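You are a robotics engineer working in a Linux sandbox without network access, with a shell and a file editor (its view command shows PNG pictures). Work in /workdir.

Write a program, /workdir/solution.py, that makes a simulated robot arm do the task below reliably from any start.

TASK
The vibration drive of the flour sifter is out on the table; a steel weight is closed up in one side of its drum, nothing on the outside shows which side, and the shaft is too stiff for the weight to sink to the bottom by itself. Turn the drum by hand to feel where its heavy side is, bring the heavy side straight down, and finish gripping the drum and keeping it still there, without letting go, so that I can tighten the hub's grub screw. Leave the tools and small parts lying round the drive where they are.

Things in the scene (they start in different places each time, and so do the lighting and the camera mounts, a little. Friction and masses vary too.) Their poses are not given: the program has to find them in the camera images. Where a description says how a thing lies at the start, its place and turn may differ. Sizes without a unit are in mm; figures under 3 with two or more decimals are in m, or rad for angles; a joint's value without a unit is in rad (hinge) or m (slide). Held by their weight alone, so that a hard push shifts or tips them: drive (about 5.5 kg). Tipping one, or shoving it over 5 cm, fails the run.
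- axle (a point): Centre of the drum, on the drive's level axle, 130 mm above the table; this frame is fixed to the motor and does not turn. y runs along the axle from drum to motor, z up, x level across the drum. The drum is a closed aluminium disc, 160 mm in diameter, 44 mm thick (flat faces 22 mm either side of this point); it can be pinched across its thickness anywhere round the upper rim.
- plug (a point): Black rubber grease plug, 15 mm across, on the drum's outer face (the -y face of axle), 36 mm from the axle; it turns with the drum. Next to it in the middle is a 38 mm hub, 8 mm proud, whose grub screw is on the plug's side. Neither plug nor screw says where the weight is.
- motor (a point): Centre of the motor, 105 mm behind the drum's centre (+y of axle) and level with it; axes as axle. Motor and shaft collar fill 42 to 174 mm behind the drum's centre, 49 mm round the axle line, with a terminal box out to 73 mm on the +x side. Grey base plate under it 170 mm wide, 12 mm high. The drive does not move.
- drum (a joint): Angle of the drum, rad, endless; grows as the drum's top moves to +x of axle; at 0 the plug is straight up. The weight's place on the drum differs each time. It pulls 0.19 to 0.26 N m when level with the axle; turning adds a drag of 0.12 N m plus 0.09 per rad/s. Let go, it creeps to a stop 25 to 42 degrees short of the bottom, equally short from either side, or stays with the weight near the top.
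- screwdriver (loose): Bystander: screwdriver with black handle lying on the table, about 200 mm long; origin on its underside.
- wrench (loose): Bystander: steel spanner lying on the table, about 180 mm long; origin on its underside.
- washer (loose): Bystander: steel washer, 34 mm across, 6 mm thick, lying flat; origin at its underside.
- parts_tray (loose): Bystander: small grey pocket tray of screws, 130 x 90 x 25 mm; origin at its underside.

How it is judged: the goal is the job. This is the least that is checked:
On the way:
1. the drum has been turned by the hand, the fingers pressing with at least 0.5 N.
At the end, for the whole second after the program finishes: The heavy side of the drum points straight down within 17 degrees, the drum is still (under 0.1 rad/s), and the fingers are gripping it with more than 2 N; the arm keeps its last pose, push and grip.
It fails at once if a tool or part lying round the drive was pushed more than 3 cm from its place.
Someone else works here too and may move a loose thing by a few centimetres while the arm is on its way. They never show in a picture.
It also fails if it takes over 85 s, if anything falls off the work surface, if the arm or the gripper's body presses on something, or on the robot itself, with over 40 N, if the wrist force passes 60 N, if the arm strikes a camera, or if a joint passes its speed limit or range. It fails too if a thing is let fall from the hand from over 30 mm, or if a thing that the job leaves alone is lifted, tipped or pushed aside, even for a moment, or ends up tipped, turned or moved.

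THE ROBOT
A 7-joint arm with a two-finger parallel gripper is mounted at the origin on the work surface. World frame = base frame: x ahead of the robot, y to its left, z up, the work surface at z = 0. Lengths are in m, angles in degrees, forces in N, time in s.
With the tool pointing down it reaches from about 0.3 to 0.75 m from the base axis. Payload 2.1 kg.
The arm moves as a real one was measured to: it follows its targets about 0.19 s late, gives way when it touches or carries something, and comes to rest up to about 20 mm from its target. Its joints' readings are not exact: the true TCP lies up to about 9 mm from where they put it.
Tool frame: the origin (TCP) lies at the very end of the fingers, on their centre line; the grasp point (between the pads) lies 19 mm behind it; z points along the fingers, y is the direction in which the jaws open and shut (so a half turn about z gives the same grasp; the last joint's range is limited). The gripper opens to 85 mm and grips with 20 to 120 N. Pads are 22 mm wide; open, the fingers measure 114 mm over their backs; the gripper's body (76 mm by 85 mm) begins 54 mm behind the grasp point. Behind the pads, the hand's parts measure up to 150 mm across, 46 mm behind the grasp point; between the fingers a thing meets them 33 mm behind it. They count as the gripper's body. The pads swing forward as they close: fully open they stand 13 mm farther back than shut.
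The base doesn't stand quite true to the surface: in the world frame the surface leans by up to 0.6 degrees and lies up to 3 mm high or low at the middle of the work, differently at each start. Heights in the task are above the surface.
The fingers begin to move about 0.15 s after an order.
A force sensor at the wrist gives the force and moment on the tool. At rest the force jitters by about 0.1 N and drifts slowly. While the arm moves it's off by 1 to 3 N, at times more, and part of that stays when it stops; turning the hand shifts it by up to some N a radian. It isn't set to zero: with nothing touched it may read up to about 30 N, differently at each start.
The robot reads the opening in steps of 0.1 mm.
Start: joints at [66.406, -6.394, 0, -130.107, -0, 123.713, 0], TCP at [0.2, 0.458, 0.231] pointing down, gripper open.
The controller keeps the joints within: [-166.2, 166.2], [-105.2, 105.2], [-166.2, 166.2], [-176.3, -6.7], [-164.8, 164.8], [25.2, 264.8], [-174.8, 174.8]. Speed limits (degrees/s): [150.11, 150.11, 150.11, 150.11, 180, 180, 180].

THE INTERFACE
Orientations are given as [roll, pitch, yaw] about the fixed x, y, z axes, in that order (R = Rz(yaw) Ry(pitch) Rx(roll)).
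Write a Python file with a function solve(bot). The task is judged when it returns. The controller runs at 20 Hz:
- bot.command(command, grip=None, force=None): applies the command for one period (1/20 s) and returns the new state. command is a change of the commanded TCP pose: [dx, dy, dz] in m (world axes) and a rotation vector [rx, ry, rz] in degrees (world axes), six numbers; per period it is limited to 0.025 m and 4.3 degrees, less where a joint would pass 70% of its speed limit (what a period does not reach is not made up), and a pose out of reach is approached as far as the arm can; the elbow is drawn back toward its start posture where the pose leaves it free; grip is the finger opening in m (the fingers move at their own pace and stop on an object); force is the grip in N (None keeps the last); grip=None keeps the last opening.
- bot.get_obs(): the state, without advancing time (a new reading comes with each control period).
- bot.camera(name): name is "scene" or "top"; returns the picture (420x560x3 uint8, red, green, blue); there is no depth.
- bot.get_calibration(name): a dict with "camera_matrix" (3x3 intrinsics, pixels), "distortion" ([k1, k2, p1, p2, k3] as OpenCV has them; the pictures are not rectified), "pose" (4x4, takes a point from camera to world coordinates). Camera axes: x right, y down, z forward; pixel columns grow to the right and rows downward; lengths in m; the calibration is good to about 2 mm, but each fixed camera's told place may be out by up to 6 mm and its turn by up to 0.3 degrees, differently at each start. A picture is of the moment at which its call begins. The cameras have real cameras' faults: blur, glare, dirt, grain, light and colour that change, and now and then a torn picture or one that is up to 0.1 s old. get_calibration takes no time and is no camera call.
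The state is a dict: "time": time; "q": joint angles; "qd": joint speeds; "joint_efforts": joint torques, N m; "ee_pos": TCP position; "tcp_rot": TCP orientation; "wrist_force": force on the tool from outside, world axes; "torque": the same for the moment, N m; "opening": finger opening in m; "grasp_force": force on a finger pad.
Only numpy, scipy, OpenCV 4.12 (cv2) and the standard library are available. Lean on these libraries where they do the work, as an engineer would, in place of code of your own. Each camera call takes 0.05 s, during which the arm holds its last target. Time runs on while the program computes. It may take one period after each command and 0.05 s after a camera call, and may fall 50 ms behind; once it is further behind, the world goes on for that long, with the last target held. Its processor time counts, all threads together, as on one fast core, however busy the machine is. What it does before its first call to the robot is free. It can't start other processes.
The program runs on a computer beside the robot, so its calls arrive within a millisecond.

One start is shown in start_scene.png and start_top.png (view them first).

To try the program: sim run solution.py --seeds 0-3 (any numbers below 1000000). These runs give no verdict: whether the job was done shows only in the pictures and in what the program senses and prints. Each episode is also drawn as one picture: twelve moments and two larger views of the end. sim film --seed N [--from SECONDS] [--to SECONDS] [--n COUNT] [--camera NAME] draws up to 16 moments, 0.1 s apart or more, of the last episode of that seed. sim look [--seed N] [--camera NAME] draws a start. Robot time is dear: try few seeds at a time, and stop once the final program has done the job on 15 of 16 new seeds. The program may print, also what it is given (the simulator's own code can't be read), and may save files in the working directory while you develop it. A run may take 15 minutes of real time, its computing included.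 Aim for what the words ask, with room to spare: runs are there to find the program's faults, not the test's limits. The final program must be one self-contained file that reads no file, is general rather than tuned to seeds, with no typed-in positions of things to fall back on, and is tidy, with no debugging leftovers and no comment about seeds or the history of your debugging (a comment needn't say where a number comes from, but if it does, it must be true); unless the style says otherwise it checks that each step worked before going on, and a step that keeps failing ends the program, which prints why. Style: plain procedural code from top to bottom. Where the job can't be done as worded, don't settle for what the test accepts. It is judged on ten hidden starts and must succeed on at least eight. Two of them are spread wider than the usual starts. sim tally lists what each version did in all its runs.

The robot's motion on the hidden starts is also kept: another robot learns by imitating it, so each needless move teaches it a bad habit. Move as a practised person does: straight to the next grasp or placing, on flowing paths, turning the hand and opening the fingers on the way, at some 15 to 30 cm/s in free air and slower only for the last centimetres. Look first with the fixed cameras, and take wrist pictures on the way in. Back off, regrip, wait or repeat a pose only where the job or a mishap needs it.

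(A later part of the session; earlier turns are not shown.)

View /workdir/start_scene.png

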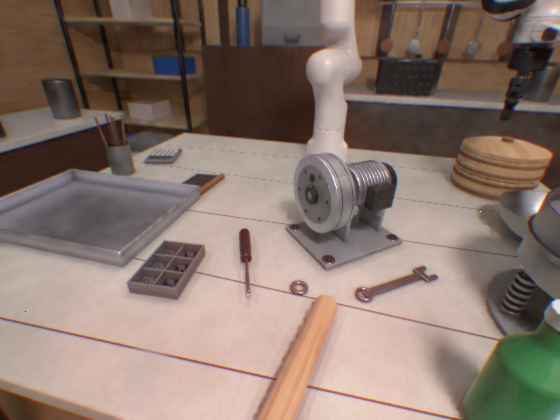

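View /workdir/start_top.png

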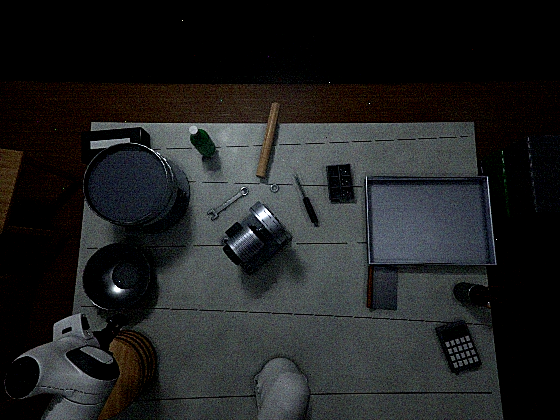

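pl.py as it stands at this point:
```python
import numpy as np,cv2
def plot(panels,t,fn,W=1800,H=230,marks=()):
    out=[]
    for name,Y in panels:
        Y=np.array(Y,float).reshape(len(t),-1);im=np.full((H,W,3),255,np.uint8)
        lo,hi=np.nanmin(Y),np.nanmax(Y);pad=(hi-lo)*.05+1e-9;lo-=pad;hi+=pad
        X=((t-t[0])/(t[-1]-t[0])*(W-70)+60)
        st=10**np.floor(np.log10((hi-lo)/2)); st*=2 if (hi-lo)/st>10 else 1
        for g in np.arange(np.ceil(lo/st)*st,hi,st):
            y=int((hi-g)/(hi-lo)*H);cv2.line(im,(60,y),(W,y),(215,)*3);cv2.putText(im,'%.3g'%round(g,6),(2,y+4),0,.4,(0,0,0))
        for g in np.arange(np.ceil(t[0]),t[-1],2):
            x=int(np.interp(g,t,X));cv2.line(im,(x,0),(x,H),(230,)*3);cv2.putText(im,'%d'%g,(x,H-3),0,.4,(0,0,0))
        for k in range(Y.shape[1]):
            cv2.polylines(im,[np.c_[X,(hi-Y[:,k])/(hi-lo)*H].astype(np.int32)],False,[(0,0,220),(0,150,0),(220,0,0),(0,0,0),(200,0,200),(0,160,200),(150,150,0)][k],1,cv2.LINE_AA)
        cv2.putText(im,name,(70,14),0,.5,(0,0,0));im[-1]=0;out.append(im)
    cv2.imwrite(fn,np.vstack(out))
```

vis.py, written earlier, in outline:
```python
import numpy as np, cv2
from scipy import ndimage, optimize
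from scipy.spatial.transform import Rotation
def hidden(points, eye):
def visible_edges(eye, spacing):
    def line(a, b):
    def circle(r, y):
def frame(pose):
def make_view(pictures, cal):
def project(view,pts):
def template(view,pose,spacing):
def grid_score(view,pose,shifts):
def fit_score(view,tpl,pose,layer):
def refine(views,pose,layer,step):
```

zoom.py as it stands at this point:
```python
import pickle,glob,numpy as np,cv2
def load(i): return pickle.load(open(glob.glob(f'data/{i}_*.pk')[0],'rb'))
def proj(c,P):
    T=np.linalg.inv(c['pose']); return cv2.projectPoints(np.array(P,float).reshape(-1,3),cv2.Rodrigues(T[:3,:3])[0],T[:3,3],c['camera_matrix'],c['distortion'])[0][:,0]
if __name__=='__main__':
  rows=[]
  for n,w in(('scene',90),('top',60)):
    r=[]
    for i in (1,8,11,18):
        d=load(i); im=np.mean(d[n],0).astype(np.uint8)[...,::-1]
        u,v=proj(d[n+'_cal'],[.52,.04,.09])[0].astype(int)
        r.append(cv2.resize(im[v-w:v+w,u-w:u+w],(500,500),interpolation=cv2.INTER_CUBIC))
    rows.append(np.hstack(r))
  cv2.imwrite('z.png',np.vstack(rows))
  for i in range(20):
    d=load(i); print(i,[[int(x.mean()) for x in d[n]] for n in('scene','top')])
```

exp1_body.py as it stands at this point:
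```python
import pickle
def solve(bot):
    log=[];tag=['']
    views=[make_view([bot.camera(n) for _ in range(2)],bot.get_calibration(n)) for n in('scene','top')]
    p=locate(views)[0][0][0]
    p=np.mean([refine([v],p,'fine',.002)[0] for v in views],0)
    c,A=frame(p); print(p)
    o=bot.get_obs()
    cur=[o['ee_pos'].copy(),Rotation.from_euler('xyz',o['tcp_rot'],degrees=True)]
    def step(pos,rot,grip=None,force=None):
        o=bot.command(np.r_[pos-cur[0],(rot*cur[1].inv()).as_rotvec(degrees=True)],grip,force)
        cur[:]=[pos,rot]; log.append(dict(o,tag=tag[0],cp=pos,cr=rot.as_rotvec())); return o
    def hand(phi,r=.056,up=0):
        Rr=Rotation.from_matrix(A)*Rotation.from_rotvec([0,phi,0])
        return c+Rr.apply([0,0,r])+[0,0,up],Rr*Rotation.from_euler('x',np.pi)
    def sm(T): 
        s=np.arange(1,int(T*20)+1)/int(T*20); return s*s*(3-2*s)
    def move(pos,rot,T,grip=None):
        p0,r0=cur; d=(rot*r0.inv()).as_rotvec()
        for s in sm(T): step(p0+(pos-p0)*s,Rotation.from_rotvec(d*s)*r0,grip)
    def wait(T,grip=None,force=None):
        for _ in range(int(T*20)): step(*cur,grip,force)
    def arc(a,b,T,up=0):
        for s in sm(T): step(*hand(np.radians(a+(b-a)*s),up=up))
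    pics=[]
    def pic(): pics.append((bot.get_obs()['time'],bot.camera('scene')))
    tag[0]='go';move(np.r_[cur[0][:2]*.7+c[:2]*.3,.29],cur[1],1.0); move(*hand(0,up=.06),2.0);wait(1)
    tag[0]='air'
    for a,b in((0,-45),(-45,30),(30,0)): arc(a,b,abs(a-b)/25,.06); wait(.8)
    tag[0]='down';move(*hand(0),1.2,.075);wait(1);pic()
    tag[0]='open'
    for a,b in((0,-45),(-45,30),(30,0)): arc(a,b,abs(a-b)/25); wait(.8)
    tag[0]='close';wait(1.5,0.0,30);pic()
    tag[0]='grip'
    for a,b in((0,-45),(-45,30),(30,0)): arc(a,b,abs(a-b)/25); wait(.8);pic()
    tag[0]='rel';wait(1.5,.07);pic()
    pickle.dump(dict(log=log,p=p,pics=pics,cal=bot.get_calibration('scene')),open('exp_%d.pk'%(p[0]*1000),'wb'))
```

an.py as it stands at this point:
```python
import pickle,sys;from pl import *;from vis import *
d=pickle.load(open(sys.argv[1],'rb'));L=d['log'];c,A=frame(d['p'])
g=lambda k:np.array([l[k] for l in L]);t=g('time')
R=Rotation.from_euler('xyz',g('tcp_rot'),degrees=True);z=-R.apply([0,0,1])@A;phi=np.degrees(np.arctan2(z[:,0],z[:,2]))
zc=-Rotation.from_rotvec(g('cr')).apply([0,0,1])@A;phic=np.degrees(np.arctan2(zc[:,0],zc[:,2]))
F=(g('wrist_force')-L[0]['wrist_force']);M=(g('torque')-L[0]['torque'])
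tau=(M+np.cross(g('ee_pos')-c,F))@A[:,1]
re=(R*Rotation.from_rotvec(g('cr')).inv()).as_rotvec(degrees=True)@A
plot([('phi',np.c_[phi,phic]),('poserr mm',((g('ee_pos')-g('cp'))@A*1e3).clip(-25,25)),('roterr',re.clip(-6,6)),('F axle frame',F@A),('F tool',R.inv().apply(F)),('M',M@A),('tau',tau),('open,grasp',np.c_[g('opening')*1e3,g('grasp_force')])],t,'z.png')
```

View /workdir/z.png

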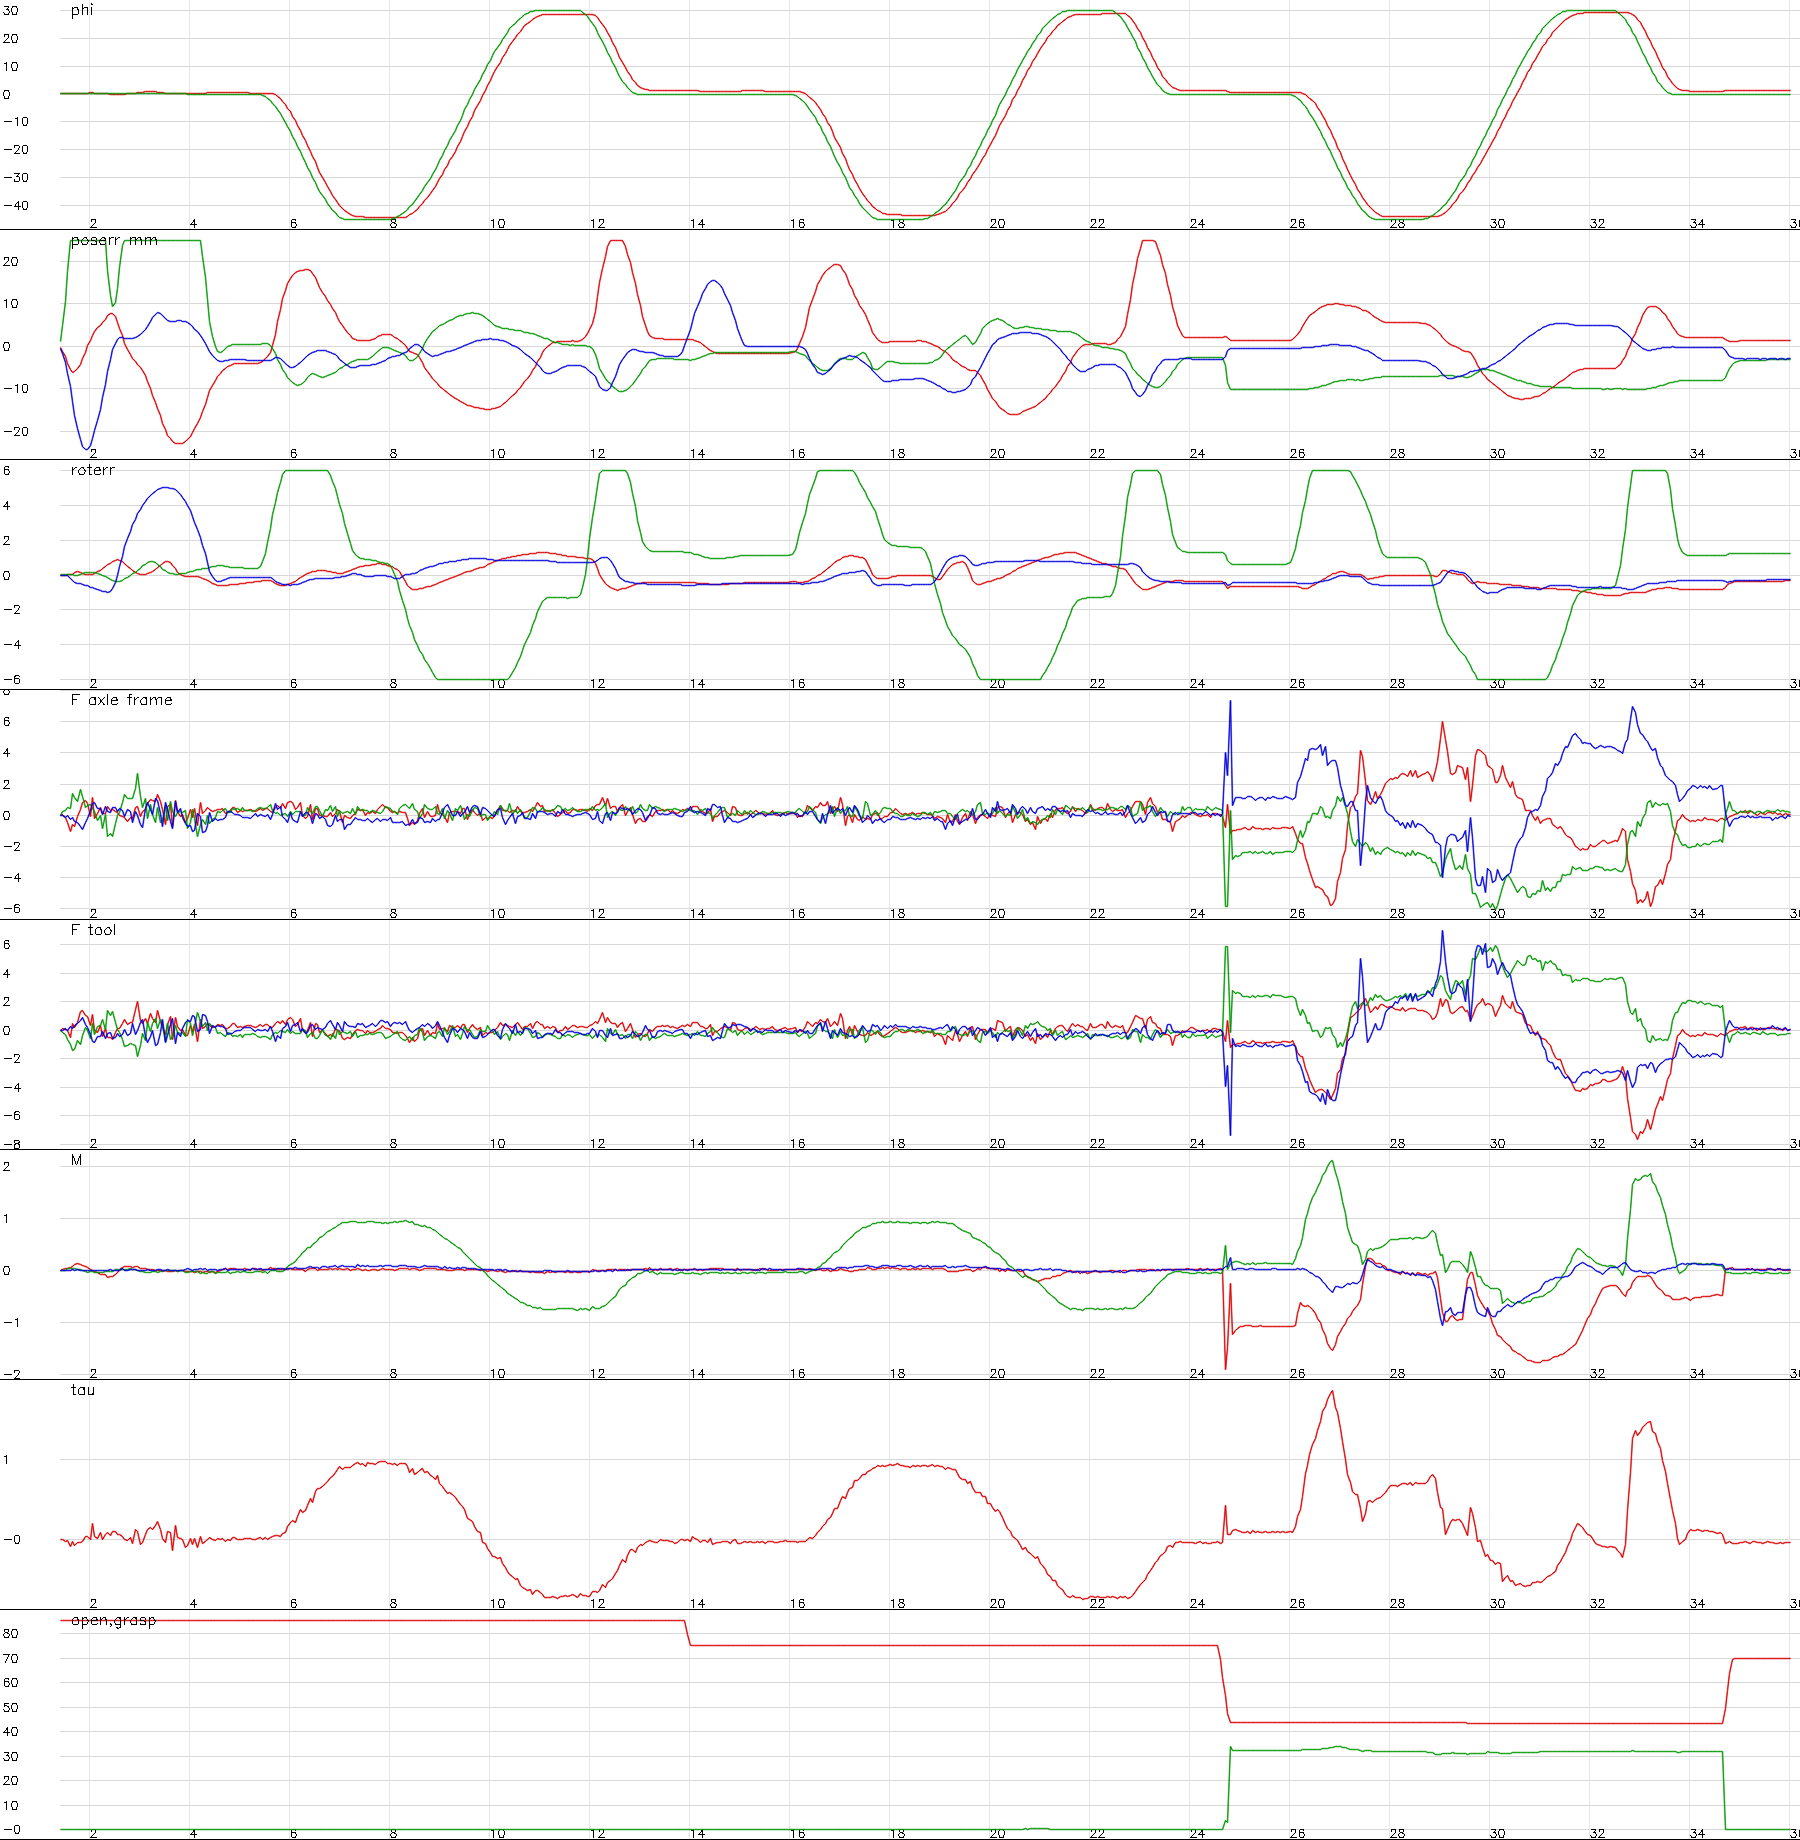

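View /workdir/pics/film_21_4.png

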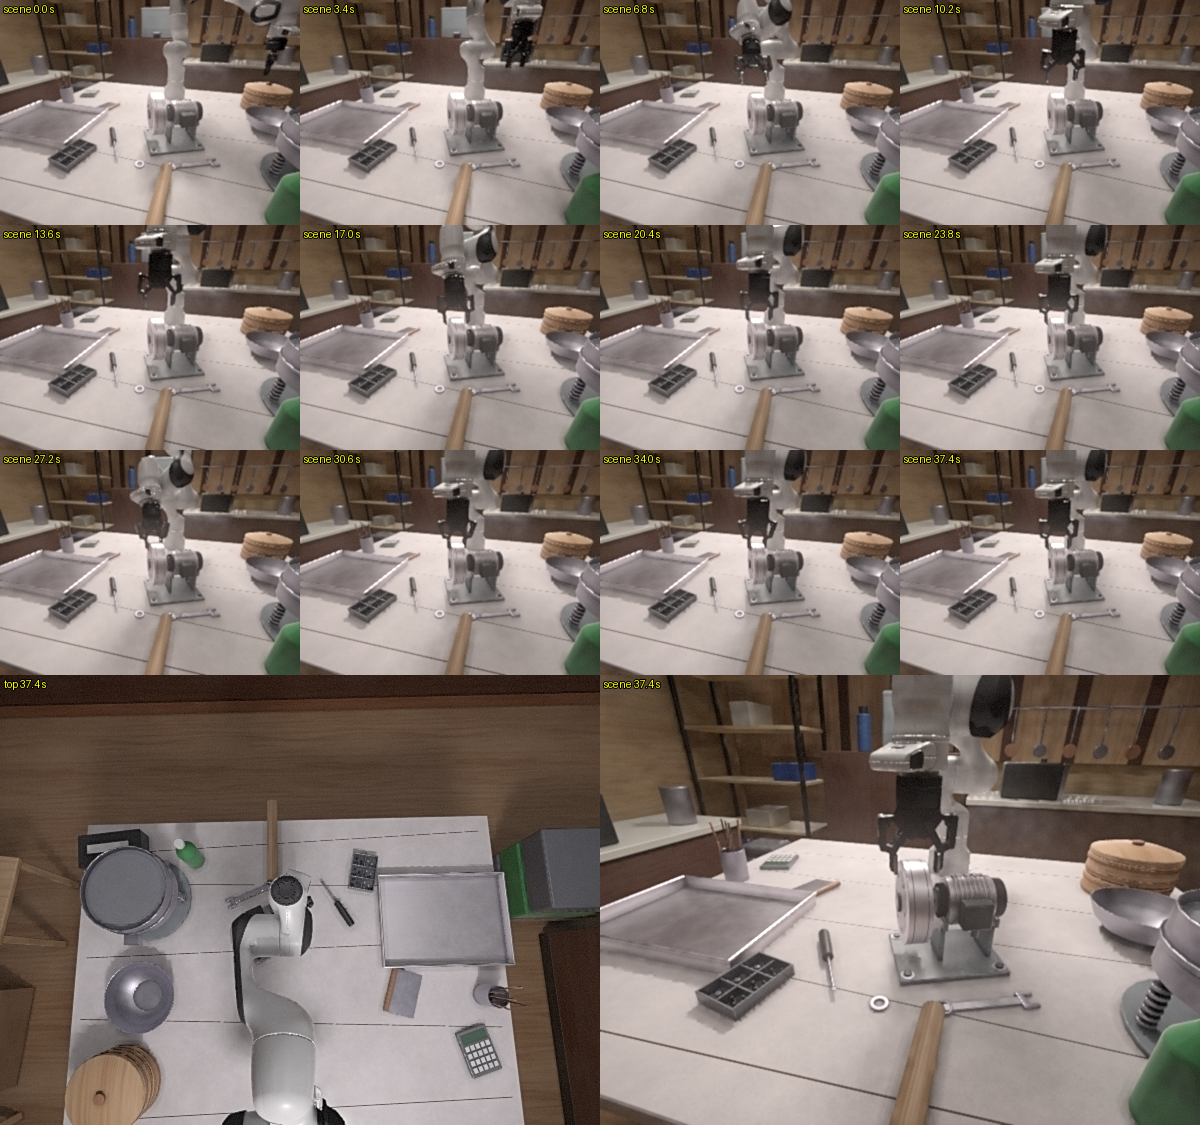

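```bash
cd /workdir; cat > an2.py <<'E'
exec(open('an.py').read().split("plot([")[0])
tag=g('tag');air=np.isin(tag,['air','down','open'])
Ft=R.inv().apply(F);Mt=R.inv().apply(M)
X=np.c_[np.ones(len(t)),np.sin(np.radians(phi))]
My=M@A[:,1];k=np.linalg.lstsq(X[air],My[air],rcond=None)[0];print(k);res=My-X@k
Fx=Ft[:,0]-Ft[air,0].mean()
print('corr',np.corrcoef(res[air],Fx[air])[0,1],res[air].std(),Fx[air].std())
w=np.gradient(np.radians(phi),t)
gr=tag=='grip';m=gr&(abs(w)>.1);ph=np.radians(phi)
XX=np.c_[Fx,Ft[:,2],np.ones(len(t)),ph,np.sign(w)*.12+.09*w];kk=np.linalg.lstsq(XX[m],res[m],rcond=None)[0];print(kk)
plot([('phi',phi),('My res',res.clip(-.1,.1)),('F air',(F@A).clip(-1.5,1.5)),('tau L=.22,.25,.28',np.c_[res+.22*Fx,res+.25*Fx,res+.28*Fx]),('qd',g('qd')),('eff',g('joint_efforts')[:,4:]),('q',g('q'))],t,'z.png',H=270)
for n in('wrist_force','torque','joint_efforts'): print(n,g(n)[(t>25.1)&(t<26)].std(0))
E
python3 an2.py exp_565.pk
```

View /workdir/z.png

```text
[-0.03190039 -1.42577513]
corr -0.4301449596239626 0.03492016505243649 0.36333800407826145
[-0.33841461  0.00137817 -0.11013558 -0.10456876 -0.78624856]
wrist_force [0.06353735 0.0505367  0.07320429]
torque [0.00815859 0.00757849 0.00836041]
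joint_efforts [0.05701576 0.00459524 0.0720966  0.00493221 0.00786345 0.00445403
 0.00369199]
```

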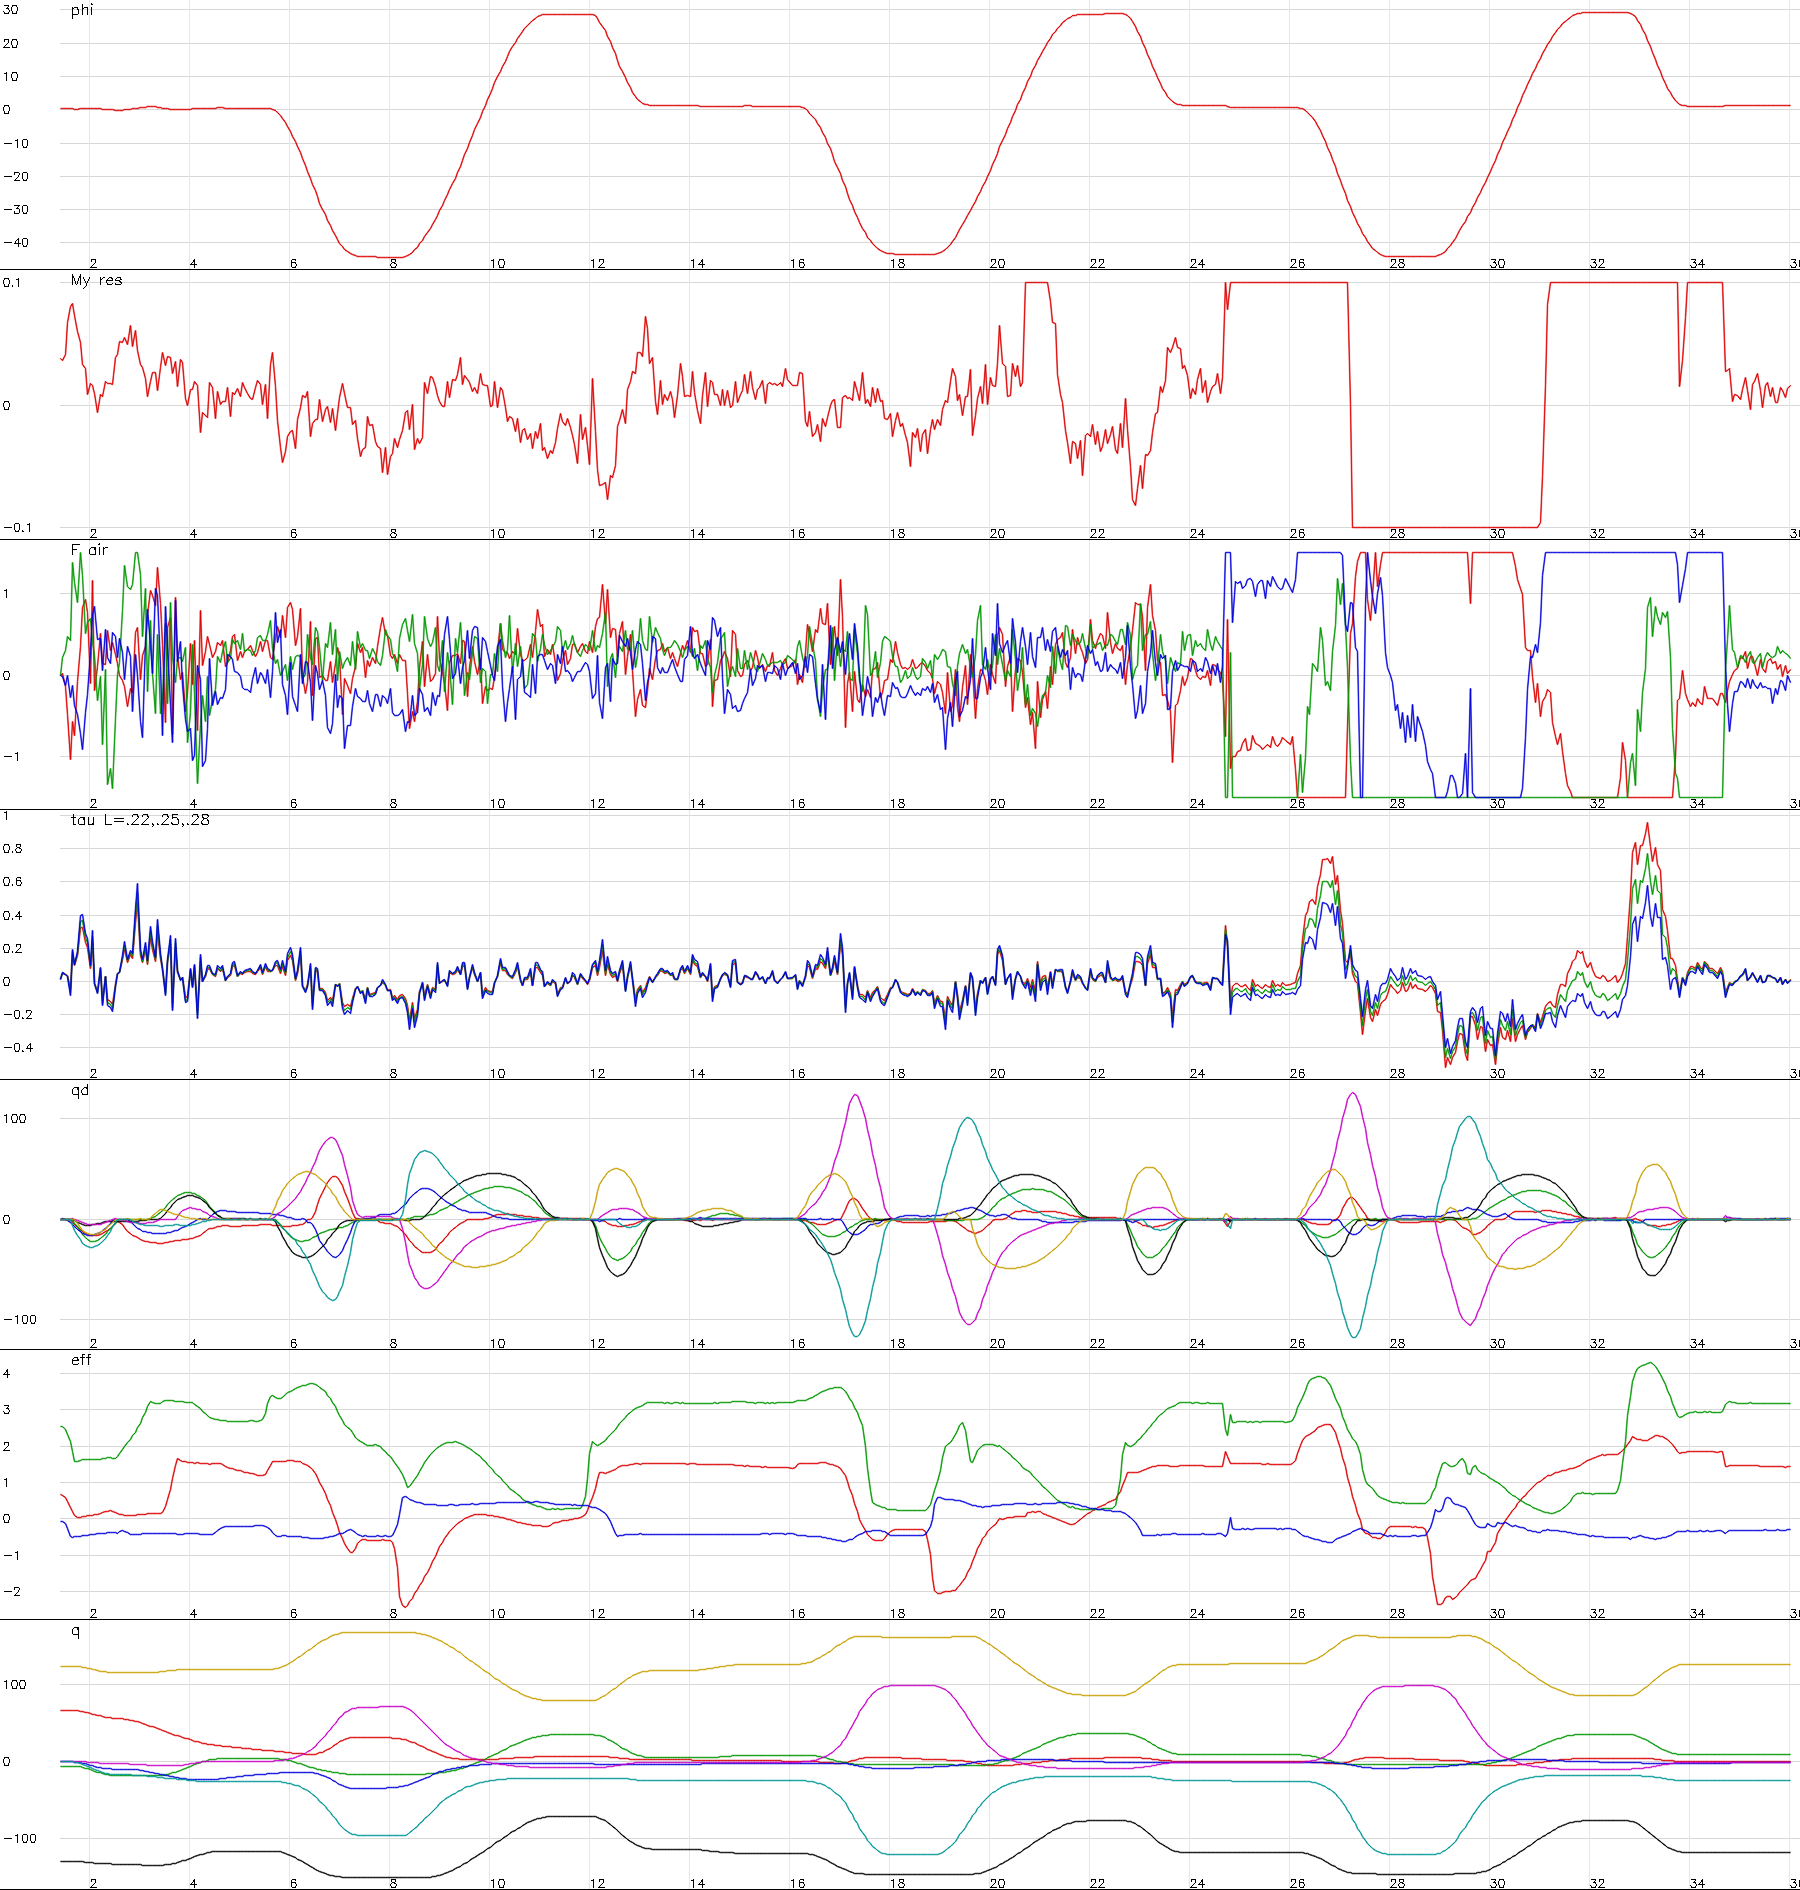

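```bash
cd /workdir; sed -i 's/^CYLINDERS=.*/CYLINDERS=[(0.080,-0.022,0.022),(0.032,0.045,0.060),(0.046,0.060,0.149),(0.038,0.149,0.174)]/; s/^BOXES=.*/BOXES=[((-0.085,-0.035,-0.130),(0.085,0.179,-0.118)),((0.040,0.079,-0.025),(0.073,0.131,0.018))]/' vis.py
python3 - <<'E'
s=open('exp1_body.py').read()
s=s[:s.index("    tag[0]='go'")]
s=s.replace("""        return c+Rr.apply([0,0,r])+[0,0,up],Rr*Rotation.from_euler('x',np.pi)""","""        return c+Rr.apply([0,0,.070])+[0,0,up-.013]+off,Rotation.from_matrix(A)*Rotation.from_euler('x',np.pi)""").replace("log=[];","log=[];off=np.zeros(3);")
s+='''    tag[0]='go';move(np.r_[cur[0][:2]*.7+c[:2]*.3,.29],cur[1],1.0); move(*hand(0,up=.06),2.0)
    tag[0]='down';move(*hand(0),1.0);wait(.6);pic()
    tag[0]='ramp'
    for g in np.r_[np.linspace(.07,.047,8),np.arange(.047,.040,-.00025)]: wait(.1,g,20)
    tag[0]='close';wait(.6,0.0,20);pic()
    off+=A[:,1]*((bot.get_obs()['ee_pos']-cur[0])@A[:,1])
    tag[0]='grip'
    for a,b in((0,-45),(-45,45),(45,-45),(-45,0)): arc(a,b,abs(a-b)/30); wait(.4);pic()
    tag[0]='rel';wait(1.,.07);pic()
    pickle.dump(dict(log=log,p=p,pics=pics,cal=bot.get_calibration('scene')),open('exp2_%d.pk'%(p[0]*1000),'wb'))
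'''
open('exp2.py','w').write(open('vis.py').read()+s)
E
sim run exp2.py --seeds 0-1
cat > an3.py <<'E'
import pickle,sys;from pl import *;from vis import *
d=pickle.load(open(sys.argv[1],'rb'));L=d['log'];c,A=frame(d['p'])
g=lambda k:np.array([l[k] for l in L]);t=g('time');tag=g('tag')
R=Rotation.from_euler('xyz',g('tcp_rot'),degrees=True)
pv=(g('ee_pos')-R.apply([0,0,.013])-c)@A;phi=np.degrees(np.arctan2(pv[:,0],pv[:,2]))
pc=(g('cp')+[0,0,.013]-c)@A;phic=np.degrees(np.arctan2(pc[:,0],pc[:,2]))
z=np.where(tag=='ramp')[0][:12]
F=(g('wrist_force')-g('wrist_force')[z].mean(0))@A;M=(g('torque')-g('torque')[z].mean(0))@A
re=(R*Rotation.from_rotvec(g('cr')).inv()).as_rotvec(degrees=True)@A
l=.257
Mp=M[:,1]-l*-F[:,0]
tau=Mp+pv[:,2]*F[:,0]-pv[:,0]*F[:,2]
tau2=pv[:,2]*-M[:,1]/l-pv[:,0]*F[:,2]
s=t>4.5
if __name__=='__main__': plot([(n,y[s]) for n,y in [('phi',np.c_[phi,phic]),('r,y mm',np.c_[np.hypot(pv[:,0],pv[:,2]).clip(0,.09)*1e3-70,pv[:,1]*1e3]),('roterr',re.clip(-6,6)),('F axle frame',F),('M',M),('Mpad',Mp),('tau, tau from M',np.c_[tau,tau2]),('open,grasp',np.c_[g('opening').clip(0,.05)*1e3,g('grasp_force')])]],t[s],sys.argv[2])
E
for f in exp2_*.pk; do python3 an3.py $f ${f%.pk}.png; done; ls exp2*
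```

```text
seed 0: ran (23.6 s, 1.35 s of it while the program computed)
  peaks (forces smoothed over 0.04 s; joint_speed as a share of its limit): {'wrist_N': 16.52, 'joint_speed': 0.21}
  printed:
    [ 0.59742826 -0.03216973  0.87871602]
seed 1: ran (23.72 s, 1.47 s of it while the program computed)
  peaks (forces smoothed over 0.04 s; joint_speed as a share of its limit): {'wrist_N': 15.33, 'joint_speed': 0.16}
  printed:
    [ 0.53698001 -0.00224928  0.85198167]
seed 0 drawn, picture: /workdir/pics/film_23_0.png
seed 1 drawn, picture: /workdir/pics/film_23_1.png
2 run
exp2.py
exp2_536.pk
exp2_536.png
exp2_597.pk
exp2_597.png
```

View /workdir/exp2_597.png

View /workdir/exp2_536.png

```bash
cd /workdir; cat > pv.py <<'E'
import pickle,sys;from vis import *;from zoom import proj
rows=[]
for f in sys.argv[1:]:
    d=pickle.load(open(f,'rb'));c,A=frame(d['p']);u,v=proj(d['cal'],c+[0,0,.04])[0].astype(int)
    rows.append(np.hstack([cv2.resize(im[max(0,v-70):max(0,v-70)+140,u-45:u+45,::-1],None,fx=3,fy=3,interpolation=cv2.INTER_CUBIC) for t,im in d['pics']]))
cv2.imwrite('z.png',np.vstack(rows))
E
python3 pv.py exp2_597.pk exp2_536.pk
```

View /workdir/z.png

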